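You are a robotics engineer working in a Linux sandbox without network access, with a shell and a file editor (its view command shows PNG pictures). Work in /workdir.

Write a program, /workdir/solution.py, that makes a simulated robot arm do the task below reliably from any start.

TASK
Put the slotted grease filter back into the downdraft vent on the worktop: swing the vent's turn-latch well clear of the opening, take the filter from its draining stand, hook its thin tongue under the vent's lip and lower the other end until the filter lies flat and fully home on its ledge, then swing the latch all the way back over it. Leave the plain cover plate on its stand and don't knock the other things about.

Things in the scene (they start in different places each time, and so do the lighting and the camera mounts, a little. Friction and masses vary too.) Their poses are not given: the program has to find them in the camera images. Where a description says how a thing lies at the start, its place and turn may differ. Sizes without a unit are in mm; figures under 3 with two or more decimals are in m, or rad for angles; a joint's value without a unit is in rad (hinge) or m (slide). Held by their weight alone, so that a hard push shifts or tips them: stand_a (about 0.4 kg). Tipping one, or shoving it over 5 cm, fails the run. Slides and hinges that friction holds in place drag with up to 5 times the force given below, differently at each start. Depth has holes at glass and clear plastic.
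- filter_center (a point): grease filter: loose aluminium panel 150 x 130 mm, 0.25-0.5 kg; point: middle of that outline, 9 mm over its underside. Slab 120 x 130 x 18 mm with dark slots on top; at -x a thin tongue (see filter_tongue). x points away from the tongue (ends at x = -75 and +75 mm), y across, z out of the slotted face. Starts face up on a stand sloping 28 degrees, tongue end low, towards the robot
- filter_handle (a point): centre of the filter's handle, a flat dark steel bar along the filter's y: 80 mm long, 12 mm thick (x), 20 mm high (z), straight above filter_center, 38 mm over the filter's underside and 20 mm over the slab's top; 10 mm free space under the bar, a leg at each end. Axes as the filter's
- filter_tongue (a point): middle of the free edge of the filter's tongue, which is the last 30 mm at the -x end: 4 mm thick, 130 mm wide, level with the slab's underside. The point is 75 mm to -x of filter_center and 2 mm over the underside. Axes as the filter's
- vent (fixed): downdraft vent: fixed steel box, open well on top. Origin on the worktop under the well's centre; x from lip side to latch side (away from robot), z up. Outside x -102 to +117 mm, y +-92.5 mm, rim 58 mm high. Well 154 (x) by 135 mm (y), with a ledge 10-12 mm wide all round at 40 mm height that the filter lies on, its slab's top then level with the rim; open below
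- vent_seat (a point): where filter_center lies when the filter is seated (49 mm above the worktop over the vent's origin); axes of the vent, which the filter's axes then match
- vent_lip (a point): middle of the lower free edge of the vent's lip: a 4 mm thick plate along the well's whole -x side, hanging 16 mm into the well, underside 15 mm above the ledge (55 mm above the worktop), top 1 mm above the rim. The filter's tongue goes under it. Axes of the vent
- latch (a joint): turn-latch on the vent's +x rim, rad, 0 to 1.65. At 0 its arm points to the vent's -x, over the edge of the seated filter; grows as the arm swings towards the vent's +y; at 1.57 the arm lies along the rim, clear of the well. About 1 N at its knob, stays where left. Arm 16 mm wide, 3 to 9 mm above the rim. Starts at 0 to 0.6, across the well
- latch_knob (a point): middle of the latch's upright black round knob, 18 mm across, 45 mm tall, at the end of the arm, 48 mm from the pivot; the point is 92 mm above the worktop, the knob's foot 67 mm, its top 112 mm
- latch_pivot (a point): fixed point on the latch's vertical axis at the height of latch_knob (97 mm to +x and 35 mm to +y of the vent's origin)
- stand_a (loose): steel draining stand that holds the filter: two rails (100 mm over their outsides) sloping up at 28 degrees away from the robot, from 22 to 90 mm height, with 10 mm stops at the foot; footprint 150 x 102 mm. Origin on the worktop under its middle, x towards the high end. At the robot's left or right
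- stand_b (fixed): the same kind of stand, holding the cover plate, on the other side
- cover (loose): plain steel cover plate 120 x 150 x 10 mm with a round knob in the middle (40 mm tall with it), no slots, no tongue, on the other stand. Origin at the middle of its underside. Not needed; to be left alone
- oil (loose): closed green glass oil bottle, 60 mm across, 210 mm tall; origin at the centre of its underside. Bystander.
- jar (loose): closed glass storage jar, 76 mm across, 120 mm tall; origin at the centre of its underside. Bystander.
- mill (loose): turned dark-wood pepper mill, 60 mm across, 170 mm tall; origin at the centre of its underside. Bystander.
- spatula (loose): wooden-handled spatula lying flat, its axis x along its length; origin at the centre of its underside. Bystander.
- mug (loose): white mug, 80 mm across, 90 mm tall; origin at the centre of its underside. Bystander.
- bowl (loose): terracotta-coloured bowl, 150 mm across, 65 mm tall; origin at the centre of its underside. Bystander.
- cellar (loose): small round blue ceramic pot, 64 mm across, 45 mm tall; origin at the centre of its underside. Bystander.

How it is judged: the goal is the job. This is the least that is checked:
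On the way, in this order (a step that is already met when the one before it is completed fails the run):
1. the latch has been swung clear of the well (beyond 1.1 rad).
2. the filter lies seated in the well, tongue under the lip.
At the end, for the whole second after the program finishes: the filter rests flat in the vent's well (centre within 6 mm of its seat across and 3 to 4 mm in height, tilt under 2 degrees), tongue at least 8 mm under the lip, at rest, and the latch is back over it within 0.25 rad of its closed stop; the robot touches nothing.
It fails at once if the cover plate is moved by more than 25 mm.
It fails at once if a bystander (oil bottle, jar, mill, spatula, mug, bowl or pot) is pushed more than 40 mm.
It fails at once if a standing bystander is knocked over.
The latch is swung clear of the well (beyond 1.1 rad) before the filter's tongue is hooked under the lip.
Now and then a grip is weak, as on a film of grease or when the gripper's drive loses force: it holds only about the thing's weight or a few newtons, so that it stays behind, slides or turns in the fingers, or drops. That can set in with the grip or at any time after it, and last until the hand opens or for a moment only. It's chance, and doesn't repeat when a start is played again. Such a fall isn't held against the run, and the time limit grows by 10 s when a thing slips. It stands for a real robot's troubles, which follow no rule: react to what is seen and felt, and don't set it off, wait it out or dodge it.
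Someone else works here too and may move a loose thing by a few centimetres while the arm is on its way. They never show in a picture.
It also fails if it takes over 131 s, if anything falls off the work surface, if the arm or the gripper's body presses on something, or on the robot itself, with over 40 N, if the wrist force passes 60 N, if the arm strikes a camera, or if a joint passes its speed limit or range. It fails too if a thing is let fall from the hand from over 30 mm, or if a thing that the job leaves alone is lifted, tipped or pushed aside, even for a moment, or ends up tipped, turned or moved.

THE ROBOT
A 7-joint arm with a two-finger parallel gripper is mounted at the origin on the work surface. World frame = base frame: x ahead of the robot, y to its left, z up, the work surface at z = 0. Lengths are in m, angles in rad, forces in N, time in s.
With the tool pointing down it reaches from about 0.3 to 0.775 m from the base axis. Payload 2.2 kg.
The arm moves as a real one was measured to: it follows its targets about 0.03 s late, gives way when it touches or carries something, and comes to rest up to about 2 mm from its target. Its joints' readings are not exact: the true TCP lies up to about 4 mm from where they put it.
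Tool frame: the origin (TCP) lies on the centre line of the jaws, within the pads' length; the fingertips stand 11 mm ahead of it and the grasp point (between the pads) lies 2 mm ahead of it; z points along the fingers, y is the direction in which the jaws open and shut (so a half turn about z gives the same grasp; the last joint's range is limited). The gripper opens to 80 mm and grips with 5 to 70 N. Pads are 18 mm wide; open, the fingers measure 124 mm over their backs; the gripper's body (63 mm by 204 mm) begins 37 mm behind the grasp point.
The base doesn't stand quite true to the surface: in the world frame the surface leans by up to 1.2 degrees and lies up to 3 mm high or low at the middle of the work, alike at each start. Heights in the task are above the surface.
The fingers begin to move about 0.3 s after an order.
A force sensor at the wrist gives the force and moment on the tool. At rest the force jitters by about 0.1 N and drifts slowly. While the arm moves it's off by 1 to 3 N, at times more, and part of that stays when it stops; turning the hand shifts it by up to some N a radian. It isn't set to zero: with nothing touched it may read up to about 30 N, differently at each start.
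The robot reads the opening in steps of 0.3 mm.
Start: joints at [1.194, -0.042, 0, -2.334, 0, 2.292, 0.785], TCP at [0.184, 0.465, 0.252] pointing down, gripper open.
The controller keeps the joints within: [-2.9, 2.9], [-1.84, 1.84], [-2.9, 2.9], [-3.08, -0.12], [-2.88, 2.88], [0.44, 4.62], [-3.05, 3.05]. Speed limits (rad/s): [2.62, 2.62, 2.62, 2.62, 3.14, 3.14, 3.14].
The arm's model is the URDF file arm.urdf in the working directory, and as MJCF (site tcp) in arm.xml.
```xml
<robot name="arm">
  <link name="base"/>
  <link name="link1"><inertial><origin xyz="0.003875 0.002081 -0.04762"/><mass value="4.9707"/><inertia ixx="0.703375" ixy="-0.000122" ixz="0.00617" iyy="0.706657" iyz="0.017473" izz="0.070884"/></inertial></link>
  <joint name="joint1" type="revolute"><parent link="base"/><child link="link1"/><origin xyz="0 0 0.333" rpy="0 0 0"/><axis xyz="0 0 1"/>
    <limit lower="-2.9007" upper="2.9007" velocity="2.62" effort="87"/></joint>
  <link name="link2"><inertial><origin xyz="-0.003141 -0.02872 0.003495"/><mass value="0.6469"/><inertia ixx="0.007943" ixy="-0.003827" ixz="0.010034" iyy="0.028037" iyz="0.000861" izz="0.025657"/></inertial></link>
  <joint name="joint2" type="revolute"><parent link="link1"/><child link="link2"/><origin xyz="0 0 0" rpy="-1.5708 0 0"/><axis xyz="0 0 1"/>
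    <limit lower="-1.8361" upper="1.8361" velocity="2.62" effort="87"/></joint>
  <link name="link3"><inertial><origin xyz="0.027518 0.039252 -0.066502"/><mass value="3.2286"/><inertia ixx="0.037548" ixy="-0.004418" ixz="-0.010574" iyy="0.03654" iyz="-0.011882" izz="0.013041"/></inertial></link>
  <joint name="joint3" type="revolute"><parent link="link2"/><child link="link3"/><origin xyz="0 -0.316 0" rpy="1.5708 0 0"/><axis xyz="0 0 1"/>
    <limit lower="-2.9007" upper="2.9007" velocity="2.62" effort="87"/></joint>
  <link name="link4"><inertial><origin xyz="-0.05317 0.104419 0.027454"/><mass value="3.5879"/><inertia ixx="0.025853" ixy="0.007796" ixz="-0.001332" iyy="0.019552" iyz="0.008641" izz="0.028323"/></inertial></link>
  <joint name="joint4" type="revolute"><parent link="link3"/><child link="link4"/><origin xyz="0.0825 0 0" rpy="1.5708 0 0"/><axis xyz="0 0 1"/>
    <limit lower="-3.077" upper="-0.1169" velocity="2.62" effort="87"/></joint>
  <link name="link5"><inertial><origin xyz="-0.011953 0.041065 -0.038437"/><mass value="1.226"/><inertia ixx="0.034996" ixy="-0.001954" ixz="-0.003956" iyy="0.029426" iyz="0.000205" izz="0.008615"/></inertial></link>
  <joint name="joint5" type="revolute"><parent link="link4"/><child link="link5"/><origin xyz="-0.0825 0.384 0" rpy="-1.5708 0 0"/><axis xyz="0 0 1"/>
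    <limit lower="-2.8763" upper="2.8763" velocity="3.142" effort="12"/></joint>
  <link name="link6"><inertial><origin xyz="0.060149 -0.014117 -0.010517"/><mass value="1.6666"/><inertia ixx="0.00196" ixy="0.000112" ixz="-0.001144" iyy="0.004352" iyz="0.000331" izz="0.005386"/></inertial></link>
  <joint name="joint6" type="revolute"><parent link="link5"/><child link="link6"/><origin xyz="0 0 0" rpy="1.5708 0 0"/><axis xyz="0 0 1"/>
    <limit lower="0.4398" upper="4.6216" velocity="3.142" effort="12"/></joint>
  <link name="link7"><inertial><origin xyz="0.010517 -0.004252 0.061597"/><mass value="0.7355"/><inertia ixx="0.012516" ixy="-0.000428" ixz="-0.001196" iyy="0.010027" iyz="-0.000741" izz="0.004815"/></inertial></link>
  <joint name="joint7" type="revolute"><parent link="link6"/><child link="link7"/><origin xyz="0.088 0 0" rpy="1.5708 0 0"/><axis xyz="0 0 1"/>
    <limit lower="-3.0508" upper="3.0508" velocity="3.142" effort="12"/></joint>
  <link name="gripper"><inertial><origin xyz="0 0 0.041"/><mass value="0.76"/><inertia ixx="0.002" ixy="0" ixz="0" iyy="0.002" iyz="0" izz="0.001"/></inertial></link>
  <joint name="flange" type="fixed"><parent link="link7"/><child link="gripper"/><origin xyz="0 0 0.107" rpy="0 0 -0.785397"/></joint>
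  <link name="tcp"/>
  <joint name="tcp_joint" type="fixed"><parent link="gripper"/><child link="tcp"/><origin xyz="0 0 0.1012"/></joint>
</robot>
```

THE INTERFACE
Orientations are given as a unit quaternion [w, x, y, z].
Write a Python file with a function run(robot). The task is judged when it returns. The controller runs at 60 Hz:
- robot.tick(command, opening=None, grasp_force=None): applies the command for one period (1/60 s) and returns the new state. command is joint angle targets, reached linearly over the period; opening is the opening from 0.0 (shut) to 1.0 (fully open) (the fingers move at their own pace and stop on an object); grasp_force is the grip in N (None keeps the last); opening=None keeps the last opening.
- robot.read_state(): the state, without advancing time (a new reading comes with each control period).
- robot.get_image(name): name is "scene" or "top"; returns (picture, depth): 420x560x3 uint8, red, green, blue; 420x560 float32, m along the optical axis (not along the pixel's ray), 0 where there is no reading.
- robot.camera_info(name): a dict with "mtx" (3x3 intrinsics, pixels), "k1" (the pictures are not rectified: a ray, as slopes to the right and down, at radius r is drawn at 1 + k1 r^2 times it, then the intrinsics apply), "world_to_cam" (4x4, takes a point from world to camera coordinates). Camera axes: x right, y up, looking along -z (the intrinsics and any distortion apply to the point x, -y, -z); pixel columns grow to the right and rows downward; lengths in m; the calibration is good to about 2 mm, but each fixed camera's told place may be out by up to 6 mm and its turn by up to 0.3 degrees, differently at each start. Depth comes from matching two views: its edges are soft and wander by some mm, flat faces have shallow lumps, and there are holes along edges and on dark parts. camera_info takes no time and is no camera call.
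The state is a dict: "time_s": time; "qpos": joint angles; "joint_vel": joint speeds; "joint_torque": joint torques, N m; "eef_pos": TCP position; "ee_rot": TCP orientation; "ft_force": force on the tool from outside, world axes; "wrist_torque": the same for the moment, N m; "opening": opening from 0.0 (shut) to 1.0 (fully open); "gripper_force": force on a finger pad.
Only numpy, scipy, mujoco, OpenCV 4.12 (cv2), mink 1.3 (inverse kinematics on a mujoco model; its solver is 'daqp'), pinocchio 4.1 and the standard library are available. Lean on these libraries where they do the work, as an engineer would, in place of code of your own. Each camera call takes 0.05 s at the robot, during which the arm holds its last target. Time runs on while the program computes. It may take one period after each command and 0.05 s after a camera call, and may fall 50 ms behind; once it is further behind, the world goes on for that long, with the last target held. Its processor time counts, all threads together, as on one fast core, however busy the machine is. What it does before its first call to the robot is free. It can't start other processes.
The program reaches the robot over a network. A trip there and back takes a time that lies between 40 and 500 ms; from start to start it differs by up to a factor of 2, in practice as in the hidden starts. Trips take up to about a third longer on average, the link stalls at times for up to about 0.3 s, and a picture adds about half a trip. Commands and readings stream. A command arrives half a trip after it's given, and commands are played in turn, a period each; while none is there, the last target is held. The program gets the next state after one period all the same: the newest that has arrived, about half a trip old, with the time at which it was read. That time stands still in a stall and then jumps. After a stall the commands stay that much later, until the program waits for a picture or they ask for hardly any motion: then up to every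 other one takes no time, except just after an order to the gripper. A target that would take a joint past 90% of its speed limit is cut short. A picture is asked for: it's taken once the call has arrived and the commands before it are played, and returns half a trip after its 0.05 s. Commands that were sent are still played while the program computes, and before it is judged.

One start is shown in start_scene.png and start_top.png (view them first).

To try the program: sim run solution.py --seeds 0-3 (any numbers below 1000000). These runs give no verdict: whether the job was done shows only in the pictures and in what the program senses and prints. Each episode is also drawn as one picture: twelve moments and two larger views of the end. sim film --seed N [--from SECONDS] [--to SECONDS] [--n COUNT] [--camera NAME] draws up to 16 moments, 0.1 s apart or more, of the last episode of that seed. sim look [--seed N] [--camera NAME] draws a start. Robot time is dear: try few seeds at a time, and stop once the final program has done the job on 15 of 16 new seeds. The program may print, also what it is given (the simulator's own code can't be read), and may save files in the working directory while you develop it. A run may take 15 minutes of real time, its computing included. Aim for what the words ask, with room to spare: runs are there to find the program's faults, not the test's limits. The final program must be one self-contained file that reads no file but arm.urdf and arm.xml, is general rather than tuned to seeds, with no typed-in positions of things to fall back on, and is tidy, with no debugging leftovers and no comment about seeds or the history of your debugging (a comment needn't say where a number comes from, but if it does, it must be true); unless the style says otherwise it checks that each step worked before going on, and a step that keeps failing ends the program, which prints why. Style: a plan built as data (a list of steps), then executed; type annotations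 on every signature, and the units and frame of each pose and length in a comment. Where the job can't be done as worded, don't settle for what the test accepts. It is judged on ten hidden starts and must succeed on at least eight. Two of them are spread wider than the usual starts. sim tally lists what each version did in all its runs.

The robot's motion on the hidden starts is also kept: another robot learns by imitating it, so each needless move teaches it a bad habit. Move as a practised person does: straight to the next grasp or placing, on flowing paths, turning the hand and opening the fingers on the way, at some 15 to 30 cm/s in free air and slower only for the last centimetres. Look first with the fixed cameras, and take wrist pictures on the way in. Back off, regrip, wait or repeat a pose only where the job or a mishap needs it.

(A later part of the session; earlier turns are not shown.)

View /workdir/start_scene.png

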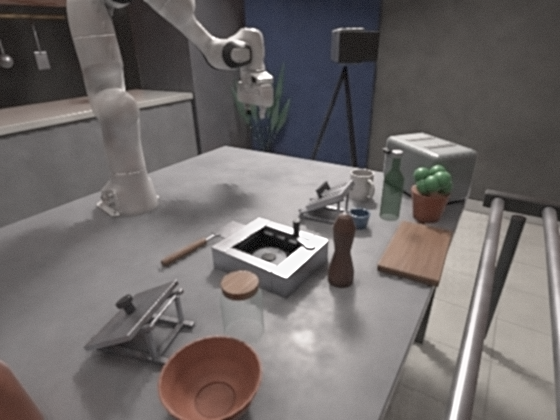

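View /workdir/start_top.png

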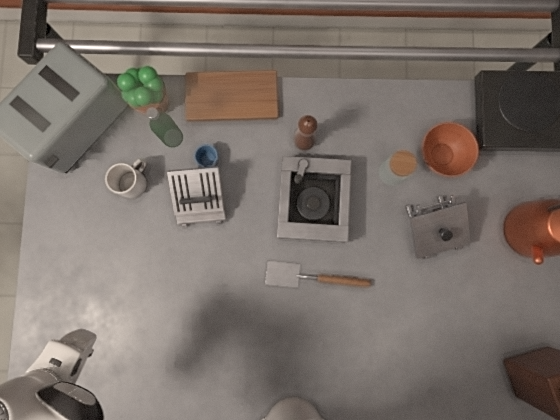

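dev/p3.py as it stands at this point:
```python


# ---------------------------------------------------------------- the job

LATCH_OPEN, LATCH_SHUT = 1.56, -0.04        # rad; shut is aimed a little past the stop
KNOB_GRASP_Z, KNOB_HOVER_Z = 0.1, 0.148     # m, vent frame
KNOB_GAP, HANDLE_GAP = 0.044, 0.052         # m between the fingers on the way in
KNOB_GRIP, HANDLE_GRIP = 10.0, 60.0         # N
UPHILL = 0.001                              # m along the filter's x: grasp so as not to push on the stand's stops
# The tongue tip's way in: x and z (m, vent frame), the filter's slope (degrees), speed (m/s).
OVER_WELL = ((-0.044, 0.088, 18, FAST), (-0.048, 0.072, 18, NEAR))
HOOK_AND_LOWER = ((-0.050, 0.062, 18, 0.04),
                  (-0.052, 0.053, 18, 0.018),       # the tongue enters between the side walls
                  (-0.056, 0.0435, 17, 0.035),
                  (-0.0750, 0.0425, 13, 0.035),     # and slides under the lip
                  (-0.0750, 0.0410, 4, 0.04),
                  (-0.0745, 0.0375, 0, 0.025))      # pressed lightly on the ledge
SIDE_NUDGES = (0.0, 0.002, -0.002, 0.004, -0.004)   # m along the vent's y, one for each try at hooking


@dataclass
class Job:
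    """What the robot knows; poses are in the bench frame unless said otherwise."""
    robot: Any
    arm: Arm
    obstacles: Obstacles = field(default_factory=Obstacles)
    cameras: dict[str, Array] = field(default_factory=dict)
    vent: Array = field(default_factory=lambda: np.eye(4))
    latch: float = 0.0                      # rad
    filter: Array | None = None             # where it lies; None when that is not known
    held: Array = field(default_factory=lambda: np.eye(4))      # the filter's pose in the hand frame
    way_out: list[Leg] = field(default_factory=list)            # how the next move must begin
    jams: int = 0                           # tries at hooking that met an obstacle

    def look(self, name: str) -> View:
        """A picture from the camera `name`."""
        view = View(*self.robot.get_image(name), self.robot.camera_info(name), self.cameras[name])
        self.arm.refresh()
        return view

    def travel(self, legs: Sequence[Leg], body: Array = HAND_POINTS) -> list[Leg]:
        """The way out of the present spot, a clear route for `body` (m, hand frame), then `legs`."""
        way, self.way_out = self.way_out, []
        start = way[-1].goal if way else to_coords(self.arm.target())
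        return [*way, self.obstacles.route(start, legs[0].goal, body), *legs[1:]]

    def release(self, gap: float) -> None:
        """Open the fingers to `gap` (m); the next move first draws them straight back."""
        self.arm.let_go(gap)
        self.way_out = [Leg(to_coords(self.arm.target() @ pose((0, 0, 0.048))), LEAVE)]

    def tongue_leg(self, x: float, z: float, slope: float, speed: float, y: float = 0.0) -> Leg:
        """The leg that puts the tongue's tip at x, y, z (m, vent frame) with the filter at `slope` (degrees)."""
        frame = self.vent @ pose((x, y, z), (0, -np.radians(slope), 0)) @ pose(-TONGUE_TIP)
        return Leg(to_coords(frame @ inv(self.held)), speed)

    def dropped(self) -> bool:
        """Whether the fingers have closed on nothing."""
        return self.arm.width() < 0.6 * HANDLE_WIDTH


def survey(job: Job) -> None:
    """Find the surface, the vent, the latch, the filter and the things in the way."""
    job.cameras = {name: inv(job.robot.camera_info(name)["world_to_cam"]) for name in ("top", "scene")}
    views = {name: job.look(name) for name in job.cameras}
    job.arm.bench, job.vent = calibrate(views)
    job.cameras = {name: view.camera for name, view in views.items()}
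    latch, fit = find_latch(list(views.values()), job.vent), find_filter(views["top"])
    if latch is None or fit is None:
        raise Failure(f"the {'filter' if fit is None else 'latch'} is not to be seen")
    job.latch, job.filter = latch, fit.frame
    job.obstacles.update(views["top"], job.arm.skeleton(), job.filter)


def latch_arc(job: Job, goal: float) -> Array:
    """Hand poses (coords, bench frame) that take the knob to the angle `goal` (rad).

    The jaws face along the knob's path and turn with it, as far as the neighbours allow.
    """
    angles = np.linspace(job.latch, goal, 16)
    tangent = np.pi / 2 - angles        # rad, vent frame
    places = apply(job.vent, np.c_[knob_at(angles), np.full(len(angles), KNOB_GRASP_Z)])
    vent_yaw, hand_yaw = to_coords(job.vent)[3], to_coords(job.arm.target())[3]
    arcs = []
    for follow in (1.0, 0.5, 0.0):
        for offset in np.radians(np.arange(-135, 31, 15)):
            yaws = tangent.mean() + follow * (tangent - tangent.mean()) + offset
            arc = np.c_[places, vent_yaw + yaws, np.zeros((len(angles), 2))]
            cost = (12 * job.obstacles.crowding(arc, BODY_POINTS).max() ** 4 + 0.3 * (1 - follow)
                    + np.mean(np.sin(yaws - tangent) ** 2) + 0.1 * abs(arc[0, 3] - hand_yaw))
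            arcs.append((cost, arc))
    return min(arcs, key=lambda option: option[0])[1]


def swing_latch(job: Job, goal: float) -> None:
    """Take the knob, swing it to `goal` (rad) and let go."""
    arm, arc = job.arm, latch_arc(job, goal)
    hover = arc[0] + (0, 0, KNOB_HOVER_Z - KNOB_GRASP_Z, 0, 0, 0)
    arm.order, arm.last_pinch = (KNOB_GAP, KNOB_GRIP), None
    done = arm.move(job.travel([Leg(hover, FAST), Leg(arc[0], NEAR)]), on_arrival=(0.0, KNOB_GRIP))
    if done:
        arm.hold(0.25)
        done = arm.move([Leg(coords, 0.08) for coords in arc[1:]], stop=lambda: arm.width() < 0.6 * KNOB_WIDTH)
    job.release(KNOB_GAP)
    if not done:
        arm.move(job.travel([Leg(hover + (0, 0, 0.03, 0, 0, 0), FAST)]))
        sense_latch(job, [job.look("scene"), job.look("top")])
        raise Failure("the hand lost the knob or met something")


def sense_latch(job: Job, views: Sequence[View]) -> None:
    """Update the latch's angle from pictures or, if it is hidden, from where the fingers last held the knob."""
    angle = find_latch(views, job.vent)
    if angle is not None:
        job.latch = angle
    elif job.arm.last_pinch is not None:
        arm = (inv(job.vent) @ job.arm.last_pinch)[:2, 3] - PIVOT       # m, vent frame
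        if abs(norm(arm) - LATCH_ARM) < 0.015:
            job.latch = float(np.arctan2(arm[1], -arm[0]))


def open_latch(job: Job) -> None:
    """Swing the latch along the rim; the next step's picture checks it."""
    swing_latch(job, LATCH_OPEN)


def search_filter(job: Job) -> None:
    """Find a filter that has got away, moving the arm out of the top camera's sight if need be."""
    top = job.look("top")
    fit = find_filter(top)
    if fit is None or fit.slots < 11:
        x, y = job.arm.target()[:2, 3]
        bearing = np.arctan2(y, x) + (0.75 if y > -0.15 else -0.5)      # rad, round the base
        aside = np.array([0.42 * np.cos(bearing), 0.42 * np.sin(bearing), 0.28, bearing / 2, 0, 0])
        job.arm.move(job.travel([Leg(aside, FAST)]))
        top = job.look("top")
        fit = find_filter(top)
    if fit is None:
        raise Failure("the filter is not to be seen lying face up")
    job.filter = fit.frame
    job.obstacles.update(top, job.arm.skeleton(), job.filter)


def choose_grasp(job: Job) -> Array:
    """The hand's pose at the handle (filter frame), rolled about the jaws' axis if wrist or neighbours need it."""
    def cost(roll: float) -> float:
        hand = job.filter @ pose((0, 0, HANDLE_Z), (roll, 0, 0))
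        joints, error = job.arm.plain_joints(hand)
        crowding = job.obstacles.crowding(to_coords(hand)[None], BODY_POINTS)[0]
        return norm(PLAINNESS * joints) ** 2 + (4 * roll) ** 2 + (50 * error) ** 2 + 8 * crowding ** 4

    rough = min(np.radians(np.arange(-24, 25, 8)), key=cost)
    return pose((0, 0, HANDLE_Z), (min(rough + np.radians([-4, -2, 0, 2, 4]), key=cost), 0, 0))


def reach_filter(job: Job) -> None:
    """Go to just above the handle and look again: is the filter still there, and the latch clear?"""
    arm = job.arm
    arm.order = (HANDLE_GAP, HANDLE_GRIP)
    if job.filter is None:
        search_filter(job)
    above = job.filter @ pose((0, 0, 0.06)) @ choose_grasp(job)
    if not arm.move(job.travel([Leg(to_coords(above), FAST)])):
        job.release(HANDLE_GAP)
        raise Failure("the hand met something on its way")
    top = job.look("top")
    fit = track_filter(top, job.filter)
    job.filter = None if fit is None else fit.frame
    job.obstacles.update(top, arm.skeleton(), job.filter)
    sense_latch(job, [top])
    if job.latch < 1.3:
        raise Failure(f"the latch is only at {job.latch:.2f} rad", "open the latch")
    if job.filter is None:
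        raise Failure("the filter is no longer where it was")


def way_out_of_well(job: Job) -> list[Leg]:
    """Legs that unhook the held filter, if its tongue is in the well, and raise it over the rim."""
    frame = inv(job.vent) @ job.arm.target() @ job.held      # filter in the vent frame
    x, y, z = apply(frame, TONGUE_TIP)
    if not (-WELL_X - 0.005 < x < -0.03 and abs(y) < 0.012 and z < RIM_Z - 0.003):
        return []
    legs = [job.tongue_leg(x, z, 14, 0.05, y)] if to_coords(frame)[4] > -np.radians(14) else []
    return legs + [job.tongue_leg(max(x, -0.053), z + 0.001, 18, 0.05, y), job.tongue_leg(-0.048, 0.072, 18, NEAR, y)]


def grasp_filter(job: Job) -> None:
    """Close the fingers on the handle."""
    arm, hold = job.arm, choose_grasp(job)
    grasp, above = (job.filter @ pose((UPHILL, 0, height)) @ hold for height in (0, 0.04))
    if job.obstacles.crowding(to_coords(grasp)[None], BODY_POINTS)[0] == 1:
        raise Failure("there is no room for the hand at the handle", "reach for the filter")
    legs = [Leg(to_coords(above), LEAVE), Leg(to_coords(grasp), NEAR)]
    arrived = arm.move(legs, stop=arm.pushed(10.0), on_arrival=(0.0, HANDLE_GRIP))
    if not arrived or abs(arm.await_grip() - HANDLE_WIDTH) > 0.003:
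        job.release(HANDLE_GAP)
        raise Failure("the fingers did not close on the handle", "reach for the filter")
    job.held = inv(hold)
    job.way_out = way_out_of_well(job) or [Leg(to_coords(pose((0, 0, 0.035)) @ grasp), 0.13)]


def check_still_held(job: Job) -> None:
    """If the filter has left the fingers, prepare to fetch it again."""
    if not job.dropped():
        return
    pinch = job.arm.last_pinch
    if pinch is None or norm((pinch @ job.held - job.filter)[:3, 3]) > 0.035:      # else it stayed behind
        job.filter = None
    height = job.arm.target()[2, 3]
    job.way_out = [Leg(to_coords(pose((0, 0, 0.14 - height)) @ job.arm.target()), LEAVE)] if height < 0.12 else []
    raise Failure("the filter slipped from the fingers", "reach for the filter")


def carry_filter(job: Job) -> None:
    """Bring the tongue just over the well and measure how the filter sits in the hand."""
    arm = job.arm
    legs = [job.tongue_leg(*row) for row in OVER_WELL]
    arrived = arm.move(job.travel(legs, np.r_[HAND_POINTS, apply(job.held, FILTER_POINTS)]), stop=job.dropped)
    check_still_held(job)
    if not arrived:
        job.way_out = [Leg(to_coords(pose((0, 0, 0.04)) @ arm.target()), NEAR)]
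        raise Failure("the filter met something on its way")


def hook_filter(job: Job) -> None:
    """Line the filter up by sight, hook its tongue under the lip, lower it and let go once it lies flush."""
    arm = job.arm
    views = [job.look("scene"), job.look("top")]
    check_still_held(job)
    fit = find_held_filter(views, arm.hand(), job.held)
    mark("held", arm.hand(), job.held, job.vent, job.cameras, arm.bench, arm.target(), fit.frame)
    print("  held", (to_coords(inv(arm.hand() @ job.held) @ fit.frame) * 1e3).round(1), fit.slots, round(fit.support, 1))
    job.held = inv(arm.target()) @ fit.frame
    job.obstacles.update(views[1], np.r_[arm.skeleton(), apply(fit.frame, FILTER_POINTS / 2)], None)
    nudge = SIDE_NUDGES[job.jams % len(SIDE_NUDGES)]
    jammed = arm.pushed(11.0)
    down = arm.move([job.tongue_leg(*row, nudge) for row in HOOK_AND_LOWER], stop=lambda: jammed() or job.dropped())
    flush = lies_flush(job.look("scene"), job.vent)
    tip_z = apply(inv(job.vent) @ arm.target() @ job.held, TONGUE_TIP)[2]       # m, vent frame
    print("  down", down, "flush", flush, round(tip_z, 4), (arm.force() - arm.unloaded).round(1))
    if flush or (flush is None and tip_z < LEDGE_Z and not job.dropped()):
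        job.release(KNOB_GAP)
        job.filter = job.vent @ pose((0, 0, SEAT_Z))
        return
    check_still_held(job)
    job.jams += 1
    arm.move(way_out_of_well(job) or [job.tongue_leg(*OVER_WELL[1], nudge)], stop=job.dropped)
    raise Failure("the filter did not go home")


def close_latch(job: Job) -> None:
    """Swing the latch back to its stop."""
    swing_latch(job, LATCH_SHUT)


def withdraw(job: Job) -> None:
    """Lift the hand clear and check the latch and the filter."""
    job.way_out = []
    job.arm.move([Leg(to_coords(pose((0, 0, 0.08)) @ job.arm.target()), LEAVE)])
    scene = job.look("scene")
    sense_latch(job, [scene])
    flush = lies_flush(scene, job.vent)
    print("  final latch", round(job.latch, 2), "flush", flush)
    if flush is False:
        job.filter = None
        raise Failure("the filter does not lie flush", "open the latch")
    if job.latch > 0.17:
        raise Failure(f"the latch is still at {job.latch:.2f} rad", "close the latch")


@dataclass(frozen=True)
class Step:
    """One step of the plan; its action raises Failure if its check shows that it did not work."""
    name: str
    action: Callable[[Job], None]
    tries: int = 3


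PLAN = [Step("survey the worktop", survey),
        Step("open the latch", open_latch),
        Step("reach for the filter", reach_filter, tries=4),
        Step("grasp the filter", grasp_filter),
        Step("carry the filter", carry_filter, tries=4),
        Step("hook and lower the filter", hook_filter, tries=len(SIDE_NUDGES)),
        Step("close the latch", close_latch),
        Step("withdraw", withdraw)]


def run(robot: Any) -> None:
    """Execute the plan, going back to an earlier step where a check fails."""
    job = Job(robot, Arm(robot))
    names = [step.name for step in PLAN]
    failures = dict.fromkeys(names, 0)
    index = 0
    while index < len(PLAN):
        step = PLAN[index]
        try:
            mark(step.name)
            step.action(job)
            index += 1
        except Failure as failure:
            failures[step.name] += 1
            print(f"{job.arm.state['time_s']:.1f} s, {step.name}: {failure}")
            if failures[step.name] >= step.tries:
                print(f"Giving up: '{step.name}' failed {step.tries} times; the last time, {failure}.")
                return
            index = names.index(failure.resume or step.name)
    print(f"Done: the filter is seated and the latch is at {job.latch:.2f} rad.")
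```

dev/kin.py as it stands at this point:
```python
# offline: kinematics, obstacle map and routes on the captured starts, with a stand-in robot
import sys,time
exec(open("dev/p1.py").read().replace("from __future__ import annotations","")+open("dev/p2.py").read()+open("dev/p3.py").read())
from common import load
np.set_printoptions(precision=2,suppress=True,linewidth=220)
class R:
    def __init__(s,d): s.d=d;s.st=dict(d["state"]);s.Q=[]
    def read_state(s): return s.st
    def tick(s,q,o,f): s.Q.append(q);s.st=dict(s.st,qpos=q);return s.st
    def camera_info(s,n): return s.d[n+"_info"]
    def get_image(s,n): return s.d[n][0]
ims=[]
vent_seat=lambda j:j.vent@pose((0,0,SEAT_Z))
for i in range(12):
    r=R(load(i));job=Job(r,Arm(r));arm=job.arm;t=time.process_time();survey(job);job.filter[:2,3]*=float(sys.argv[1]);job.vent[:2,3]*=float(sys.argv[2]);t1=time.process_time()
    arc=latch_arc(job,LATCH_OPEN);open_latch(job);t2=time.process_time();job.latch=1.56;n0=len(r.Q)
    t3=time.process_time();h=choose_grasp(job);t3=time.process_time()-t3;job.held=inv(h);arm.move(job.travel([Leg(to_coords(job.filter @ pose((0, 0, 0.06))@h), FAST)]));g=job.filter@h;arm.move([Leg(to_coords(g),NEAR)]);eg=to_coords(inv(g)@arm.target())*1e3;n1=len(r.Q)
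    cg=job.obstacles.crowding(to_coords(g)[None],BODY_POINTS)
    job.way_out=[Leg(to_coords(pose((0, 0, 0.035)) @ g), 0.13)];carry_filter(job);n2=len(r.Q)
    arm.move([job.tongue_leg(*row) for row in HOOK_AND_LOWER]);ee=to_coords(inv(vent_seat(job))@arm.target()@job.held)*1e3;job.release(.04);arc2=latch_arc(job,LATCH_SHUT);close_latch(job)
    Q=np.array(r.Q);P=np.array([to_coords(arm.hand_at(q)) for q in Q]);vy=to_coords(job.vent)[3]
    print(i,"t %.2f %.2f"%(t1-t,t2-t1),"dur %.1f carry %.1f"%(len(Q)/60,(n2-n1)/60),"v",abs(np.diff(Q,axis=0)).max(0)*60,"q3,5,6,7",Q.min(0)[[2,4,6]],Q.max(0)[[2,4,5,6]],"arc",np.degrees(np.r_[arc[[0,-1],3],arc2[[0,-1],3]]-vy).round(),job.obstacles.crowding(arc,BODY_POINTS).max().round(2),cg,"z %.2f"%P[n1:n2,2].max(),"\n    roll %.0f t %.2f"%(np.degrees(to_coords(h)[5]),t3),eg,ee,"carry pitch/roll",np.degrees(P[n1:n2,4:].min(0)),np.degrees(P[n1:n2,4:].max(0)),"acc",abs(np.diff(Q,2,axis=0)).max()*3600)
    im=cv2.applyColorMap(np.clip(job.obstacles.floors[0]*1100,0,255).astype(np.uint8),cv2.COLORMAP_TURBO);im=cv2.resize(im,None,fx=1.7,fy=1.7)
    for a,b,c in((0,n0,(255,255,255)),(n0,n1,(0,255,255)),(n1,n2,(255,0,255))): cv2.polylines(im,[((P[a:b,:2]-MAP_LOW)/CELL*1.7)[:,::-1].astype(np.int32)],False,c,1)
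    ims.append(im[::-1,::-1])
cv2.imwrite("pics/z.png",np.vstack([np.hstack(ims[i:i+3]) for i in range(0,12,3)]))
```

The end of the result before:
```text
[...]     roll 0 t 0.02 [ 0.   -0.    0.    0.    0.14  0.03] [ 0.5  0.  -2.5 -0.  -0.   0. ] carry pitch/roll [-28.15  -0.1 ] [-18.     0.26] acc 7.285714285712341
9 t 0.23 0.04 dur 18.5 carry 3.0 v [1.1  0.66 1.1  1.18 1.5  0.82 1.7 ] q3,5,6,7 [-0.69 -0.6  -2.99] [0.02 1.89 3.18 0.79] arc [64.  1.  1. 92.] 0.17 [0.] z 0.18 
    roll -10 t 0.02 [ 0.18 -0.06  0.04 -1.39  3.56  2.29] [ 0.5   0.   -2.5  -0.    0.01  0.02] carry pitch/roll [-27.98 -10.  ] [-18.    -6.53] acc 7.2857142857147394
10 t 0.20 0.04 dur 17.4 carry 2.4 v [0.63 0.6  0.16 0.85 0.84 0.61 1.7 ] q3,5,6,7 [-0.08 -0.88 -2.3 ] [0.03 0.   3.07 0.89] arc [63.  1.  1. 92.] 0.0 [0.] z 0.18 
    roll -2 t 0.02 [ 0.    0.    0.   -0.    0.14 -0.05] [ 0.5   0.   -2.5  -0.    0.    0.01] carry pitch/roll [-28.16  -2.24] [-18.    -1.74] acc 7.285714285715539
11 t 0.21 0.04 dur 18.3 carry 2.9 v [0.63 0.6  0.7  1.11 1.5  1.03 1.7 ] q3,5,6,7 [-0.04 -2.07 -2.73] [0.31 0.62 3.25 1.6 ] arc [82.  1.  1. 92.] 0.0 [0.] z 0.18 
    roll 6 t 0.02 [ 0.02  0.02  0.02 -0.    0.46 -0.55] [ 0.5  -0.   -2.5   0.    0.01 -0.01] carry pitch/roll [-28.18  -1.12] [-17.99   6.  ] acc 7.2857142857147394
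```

```bash
cd /workdir; python - <<'E'
def rep(a,b):
    global s
    assert s.count(a)==1,a
    s=s.replace(a,b)
s=open("dev/p3.py").read()
a=s.index("def choose_grasp(");b=s.index("def reach_filter(")
s=s[:a]+'''def choose_grasp(job: Job, seed: Array | None = None) -> Array:
    """The hand's pose at the handle (filter frame), rolled about the jaws' axis if wrist or neighbours need it.

    `seed` is the joint angles (rad) to come from, once the hand is over the filter.
    """
    def cost(roll: float) -> float:
        above, hand = (job.filter @ pose((0, 0, HANDLE_Z + height), (roll, 0, 0)) for height in (HANDLE_HOVER, 0))
        first = job.arm.plain_joints(above, seed)[0]
        last, error = job.arm.plain_joints(hand, first)
        travel = norm(last - first) + (0 if seed is None else norm(first - seed))       # rad
        crowding = job.obstacles.crowding(to_coords(hand)[None], BODY_POINTS)[0]
        return (norm(PLAINNESS * first) ** 2 + norm(PLAINNESS * last) ** 2 + 4 * travel ** 2
                + (5 * roll) ** 2 + (50 * error) ** 2 + 16 * crowding ** 4)

    rough = min(np.radians(np.arange(-24, 25, 6)), key=cost)
    return pose((0, 0, HANDLE_Z), (min(rough + np.radians([-3, -1.5, 0, 1.5, 3]), key=cost), 0, 0))


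'''+s[b:]
rep("pose((0, 0, 0.06)) @ choose_grasp","pose((0, 0, HANDLE_HOVER)) @ choose_grasp")
rep("job.arm, choose_grasp(job)","job.arm, choose_grasp(job, job.arm.sent[0])")
rep("KNOB_GAP, HANDLE_GAP = 0.044","HANDLE_HOVER = 0.06                         # m along the filter's z, from the grasp to where it is looked at\nKNOB_GAP, HANDLE_GAP = 0.044")
open("dev/p3.py","w").write(s)
s=open("dev/kin.py").read()
rep("g=job.filter@h;","h=choose_grasp(job,arm.sent[0]);job.held=inv(h);g=job.filter@h;")
open("dev/kin.py","w").write(s)
E
export OMP_NUM_THREADS=1; for a in ".8 .88" ".88 .88" ".94 1" "1 1" "1.1 1.08"; do python dev/kin.py $a | paste - - | sed -E 's/ t [0-9. ]+dur/ dur/; s/v \[[^]]*\]//; s/arc.*roll (-?[0-9]+ t [0-9.]+).*carry p/roll \1 p/; s/acc.*//'; echo; done
```

```text
0 dur 18.9 carry 3.8  q3,5,6,7 [-0.85 -1.05 -2.18] [0.06 0.26 3.68 0.79] roll -15 t 0.03 pitch/roll [-28.15 -15.  ] [-17.93  -6.55] 
1 dur 17.1 carry 2.0  q3,5,6,7 [-0.08 -0.95 -2.18] [0.01 0.01 3.02 1.24] roll -3 t 0.02 pitch/roll [-28.21  -3.44] [-17.99  -2.86] 
2 dur 18.0 carry 2.9  q3,5,6,7 [-0.11 -0.89 -2.79] [0.08 1.21 3.22 0.79] roll 6 t 0.02 pitch/roll [-28.14   1.71] [-17.98   6.79] 
3 dur 17.6 carry 2.4  q3,5,6,7 [-0.12 -1.15 -0.85] [0.03 0.01 3.07 1.1 ] roll -4 t 0.02 pitch/roll [-28.11  -4.99] [-18.    -3.65] 
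4 dur 17.0 carry 2.2  q3,5,6,7 [-0.11 -1.06 -2.37] [0.02 0.01 3.15 1.21] roll -3 t 0.02 pitch/roll [-28.2   -3.64] [-17.99  -2.07] 
5 dur 17.4 carry 2.2  q3,5,6,7 [-0.34 -0.84 -2.29] [0.02 0.   3.55 0.79] roll -12 t 0.03 pitch/roll [-28.17 -12.  ] [-17.99  -7.8 ] 
6 dur 16.6 carry 1.7  q3,5,6,7 [-0.07 -1.37 -2.13] [0.04 0.   2.94 1.28] roll -6 t 0.02 pitch/roll [-28.17  -6.3 ] [-17.99  -5.99] 
7 dur 16.6 carry 2.1  q3,5,6,7 [-0.09 -0.81 -2.13] [0.01 0.   3.51 0.79] roll -4 t 0.03 pitch/roll [-28.11  -4.51] [-17.99  -0.3 ] 
8 dur 17.6 carry 2.3  q3,5,6,7 [-0.09 -0.19 -2.69] [0.17 1.14 3.08 0.79] roll 3 t 0.03 pitch/roll [-28.15   1.86] [-18.     3.52] 
9 dur 17.1 carry 2.0  q3,5,6,7 [-0.07 -0.01 -2.88] [0.11 1.47 3.06 0.79] roll 8 t 0.03 pitch/roll [-28.18   7.14] [-18.     7.89] 
10 dur 16.8 carry 2.1  q3,5,6,7 [-0.07 -1.14 -2.29] [0.02 0.01 3.08 1.18] roll -4 t 0.02 pitch/roll [-28.17  -4.95] [-17.99  -4.18] 
11 dur 17.1 carry 2.1  q3,5,6,7 [-0.22 -1.61 -2.72] [0.04 0.01 3.18 1.3 ] roll -10 t 0.03 pitch/roll [-28.21 -10.89] [-18.    -9.32] 

0 dur 18.0 carry 2.9  q3,5,6,7 [-0.4  -1.03 -2.18] [0.03 0.01 3.57 0.79] roll -14 t 0.03 pitch/roll [-28.16 -13.5 ] [-17.99  -6.64] 
1 dur 17.2 carry 2.1  q3,5,6,7 [-0.1  -0.89 -2.18] [0.01 0.01 3.05 1.16] roll -2 t 0.02 pitch/roll [-28.2   -1.94] [-17.99  -1.27] 
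2 dur 18.0 carry 2.9  q3,5,6,7 [-0.08 -0.91 -2.71] [0.13 1.14 3.19 0.79] roll 4 t 0.02 pitch/roll [-28.14   0.7 ] [-17.98   5.11] 
3 dur 18.1 carry 2.6  q3,5,6,7 [-0.1  -1.07 -0.85] [0.03 0.01 3.08 0.98] roll -3 t 0.02 pitch/roll [-28.1   -3.58] [-18.    -1.72] 
4 dur 17.0 carry 2.3  q3,5,6,7 [-0.11 -0.97 -2.37] [0.02 0.01 3.15 1.09] roll -3 t 0.02 pitch/roll [-28.19  -3.55] [-17.99  -2.04] 
5 dur 17.2 carry 2.1  q3,5,6,7 [-0.28 -0.84 -2.29] [0.04 0.   3.46 0.79] roll -12 t 0.03 pitch/roll [-28.17 -12.  ] [-17.99  -9.01] 
6 dur 16.5 carry 1.7  q3,5,6,7 [-0.07 -1.28 -2.13] [0.04 0.   2.94 1.18] roll -6 t 0.02 pitch/roll [-28.17  -6.26] [-17.99  -5.99] 
7 dur 16.6 carry 2.1  q3,5,6,7 [-0.2  -0.86 -2.13] [0.   0.07 3.43 0.79] roll -6 t 0.03 pitch/roll [-28.1   -6.01] [-17.99  -3.08] 
8 dur 17.6 carry 2.3  q3,5,6,7 [-0.08 -0.19 -2.54] [0.19 0.99 3.07 0.79] roll 3 t 0.02 pitch/roll [-28.15   1.93] [-18.    3.4] 
9 dur 17.1 carry 2.0  q3,5,6,7 [-0.09 -0.01 -2.82] [0.12 1.43 3.06 0.79] roll 6 t 0.02 pitch/roll [-28.17   5.43] [-18.     6.47] 
10 dur 16.9 carry 2.2  q3,5,6,7 [-0.09 -1.05 -2.29] [0.02 0.01 3.11 1.08] roll -3 t 0.02 pitch/roll [-28.17  -3.44] [-17.99  -2.5 ] 
11 dur 17.6 carry 2.9  q3,5,6,7 [-0.03 -0.31 -2.72] [0.39 0.92 3.69 0.79] roll 12 t 0.03 pitch/roll [-28.22  -1.25] [-17.99  12.  ] 

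0 dur 18.2 carry 2.7  q3,5,6,7 [-0.11 -0.   -2.63] [0.14 1.36 3.09 0.79] roll 4 t 0.02 pitch/roll [-28.14   3.64] [-18.     4.95] 
1 dur 18.0 carry 2.2  q3,5,6,7 [-0.07 -0.81 -2.24] [0.08 0.   2.97 1.08] roll -2 t 0.02 pitch/roll [-28.2   -1.87] [-18.    -1.44] 
2 dur 18.3 carry 2.9  q3,5,6,7 [-0.09 -0.63 -2.64] [0.12 1.08 3.1  0.79] roll 3 t 0.02 pitch/roll [-28.14   1.52] [-17.99   3.43] 
3 dur 19.0 carry 3.2  q3,5,6,7 [-0.1  -1.11 -1.65] [0.03 0.02 3.12 0.88] roll -2 t 0.03 pitch/roll [-28.1   -2.43] [-18.     0.16] 
4 dur 17.4 carry 2.3  q3,5,6,7 [-0.11 -0.89 -2.38] [0.03 0.   3.09 1.02] roll -2 t 0.02 pitch/roll [-28.19  -1.95] [-18.    -0.81] 
5 dur 17.7 carry 2.2  q3,5,6,7 [-0.22 -0.62 -2.3 ] [0.08 0.01 3.39 0.79] roll -12 t 0.04 pitch/roll [-28.17 -12.  ] [-18.    -9.68] 
6 dur 17.1 carry 1.9  q3,5,6,7 [-0.07 -1.23 -2.4 ] [0.05 0.   2.9  1.12] roll -4 t 0.02 pitch/roll [-28.17  -4.69] [-18.   -4.5] 
7 dur 17.1 carry 2.3  q3,5,6,7 [-0.09 -0.57 -1.61] [0.08 0.   3.35 0.79] roll -4 t 0.03 pitch/roll [-28.11  -4.5 ] [-17.99  -3.21] 
8 dur 18.1 carry 2.3  q3,5,6,7 [-0.1  -0.2  -2.44] [0.11 0.9  2.93 0.79] roll 2 t 0.03 pitch/roll [-28.15   1.38] [-18.     1.77] 
9 dur 17.5 carry 2.1  q3,5,6,7 [-0.12 -0.01 -2.75] [0.06 1.35 2.95 0.79] roll 6 t 0.02 pitch/roll [-28.17   6.  ] [-18.     6.25] 
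10 dur 17.3 carry 2.4  q3,5,6,7 [-0.08 -0.96 -2.3 ] [0.03 0.   3.05 0.98] roll -3 t 0.02 pitch/roll [-28.16  -3.24] [-18.    -2.82] 
11 dur 17.8 carry 2.8  q3,5,6,7 [-0.04 -0.28 -2.73] [0.32 0.84 3.67 0.79] roll 15 t 0.02 pitch/roll [-29.07   4.3 ] [-17.99  15.  ] 

0 dur 18.3 carry 2.8  q3,5,6,7 [-0.11 -0.   -2.52] [0.15 1.24 3.09 0.79] roll 4 t 0.02 pitch/roll [-28.15   3.61] [-18.     4.86] 
1 dur 18.0 carry 2.3  q3,5,6,7 [-0.08 -0.74 -2.24] [0.07 0.   2.97 1.  ] roll -2 t 0.02 pitch/roll [-28.2   -1.87] [-18.    -1.42] 
2 dur 18.3 carry 2.9  q3,5,6,7 [-0.08 -0.63 -2.54] [0.15 0.98 3.08 0.79] roll 3 t 0.03 pitch/roll [-28.13   1.48] [-17.99   3.37] 
3 dur 19.1 carry 3.3  q3,5,6,7 [-0.13 -1.04 -1.65] [0.02 0.02 3.12 0.79] roll -2 t 0.03 pitch/roll [-28.1   -2.31] [-18.     0.21] 
4 dur 17.5 carry 2.4  q3,5,6,7 [-0.12 -0.81 -2.38] [0.03 0.   3.09 0.93] roll -2 t 0.03 pitch/roll [-28.19  -1.92] [-18.    -0.79] 
5 dur 17.7 carry 2.2  q3,5,6,7 [-0.2  -0.62 -2.3 ] [0.1  0.01 3.32 0.79] roll -12 t 0.04 pitch/roll [-28.16 -12.  ] [-18.   -10.21] 
6 dur 16.9 carry 1.9  q3,5,6,7 [-0.07 -1.17 -2.4 ] [0.06 0.   2.92 1.05] roll -3 t 0.03 pitch/roll [-28.17  -3.21] [-18.  -3.] 
7 dur 17.1 carry 2.3  q3,5,6,7 [-0.13 -0.57 -1.61] [0.08 0.03 3.29 0.79] roll -4 t 0.04 pitch/roll [-28.1  -4.5] [-17.99  -3.48] 
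8 dur 18.1 carry 2.4  q3,5,6,7 [-0.09 -0.2  -2.33] [0.12 0.78 2.93 0.79] roll 2 t 0.03 pitch/roll [-28.15   1.32] [-18.     1.76] 
9 dur 17.4 carry 2.0  q3,5,6,7 [-0.13 -0.01 -2.69] [0.05 1.31 2.95 0.79] roll 4 t 0.02 pitch/roll [-28.17   4.5 ] [-18.    4.8] 
10 dur 17.4 carry 2.4  q3,5,6,7 [-0.08 -0.88 -2.3 ] [0.03 0.   3.07 0.9 ] roll -2 t 0.03 pitch/roll [-28.16  -1.74] [-18.    -1.21] 
11 dur 17.2 carry 2.4  q3,5,6,7 [-0.04 -0.01 -2.73] [0.08 0.8  3.58 0.79] roll 12 t 0.03 pitch/roll [-28.23   6.53] [-17.99  12.  ] 

0 dur 19.0 carry 3.2  q3,5,6,7 [-0.13 -0.09 -2.33] [0.1  1.06 2.92 0.79] roll 2 t 0.03 pitch/roll [-28.15   1.5 ] [-18.     2.19] 
1 dur 19.1 carry 3.0  q3,5,6,7 [-0.07 -0.66 -2.19] [0.02 0.01 2.9  0.87] roll -2 t 0.02 pitch/roll [-28.2   -2.09] [-18.   -1.5] 
2 dur 18.9 carry 3.2  q3,5,6,7 [-0.13 -0.53 -2.39] [0.1  0.84 2.96 0.79] roll 2 t 0.03 pitch/roll [-28.13   0.97] [-17.99   1.84] 
3 dur 19.1 carry 3.5  q3,5,6,7 [-0.11 -0.7  -2.08] [0.06 0.09 2.87 0.79] roll 0 t 0.03 pitch/roll [-28.1   -0.34] [-18.   0.] 
4 dur 18.3 carry 3.0  q3,5,6,7 [-0.09 -0.74 -1.85] [0.   0.   3.03 0.79] roll -3 t 0.02 pitch/roll [-28.19  -3.56] [-18.    -2.62] 
5 dur 18.5 carry 2.6  q3,5,6,7 [-0.12 -0.11 -2.3 ] [0.14 0.71 3.01 0.79] roll -2 t 0.03 pitch/roll [-28.16  -1.51] [-18.    -0.87] 
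6 dur 17.7 carry 2.3  q3,5,6,7 [-0.09 -1.03 -2.41] [0.1  0.   2.87 0.9 ] roll -2 t 0.02 pitch/roll [-28.16  -1.76] [-18.   -1.5] 
7 dur 17.7 carry 2.7  q3,5,6,7 [-0.14 -0.46 -1.05] [0.04 0.07 3.17 0.79] roll -4 t 0.03 pitch/roll [-28.1  -4.5] [-18.    -3.74] 
8 dur 19.1 carry 3.0  q3,5,6,7 [-0.08 -0.22 -2.17] [0.12 0.62 2.91 0.79] roll 0 t 0.03 pitch/roll [-28.15  -0.16] [-18.     0.41] 
9 dur 18.2 carry 2.5  q3,5,6,7 [-0.15 -0.01 -2.56] [0.07 1.19 2.9  0.79] roll 3 t 0.02 pitch/roll [-28.17   3.  ] [-18.     3.53] 
10 dur 18.2 carry 3.0  q3,5,6,7 [-0.1  -0.76 -2.3 ] [0.03 0.01 3.02 0.79] roll 0 t 0.03 pitch/roll [-28.16  -0.4 ] [-18.     0.23] 
11 dur 17.6 carry 2.4  q3,5,6,7 [-0.06 -0.01 -2.74] [0.06 0.62 3.49 0.79] roll 12 t 0.03 pitch/roll [-28.23   9.72] [-18.  12.]
```

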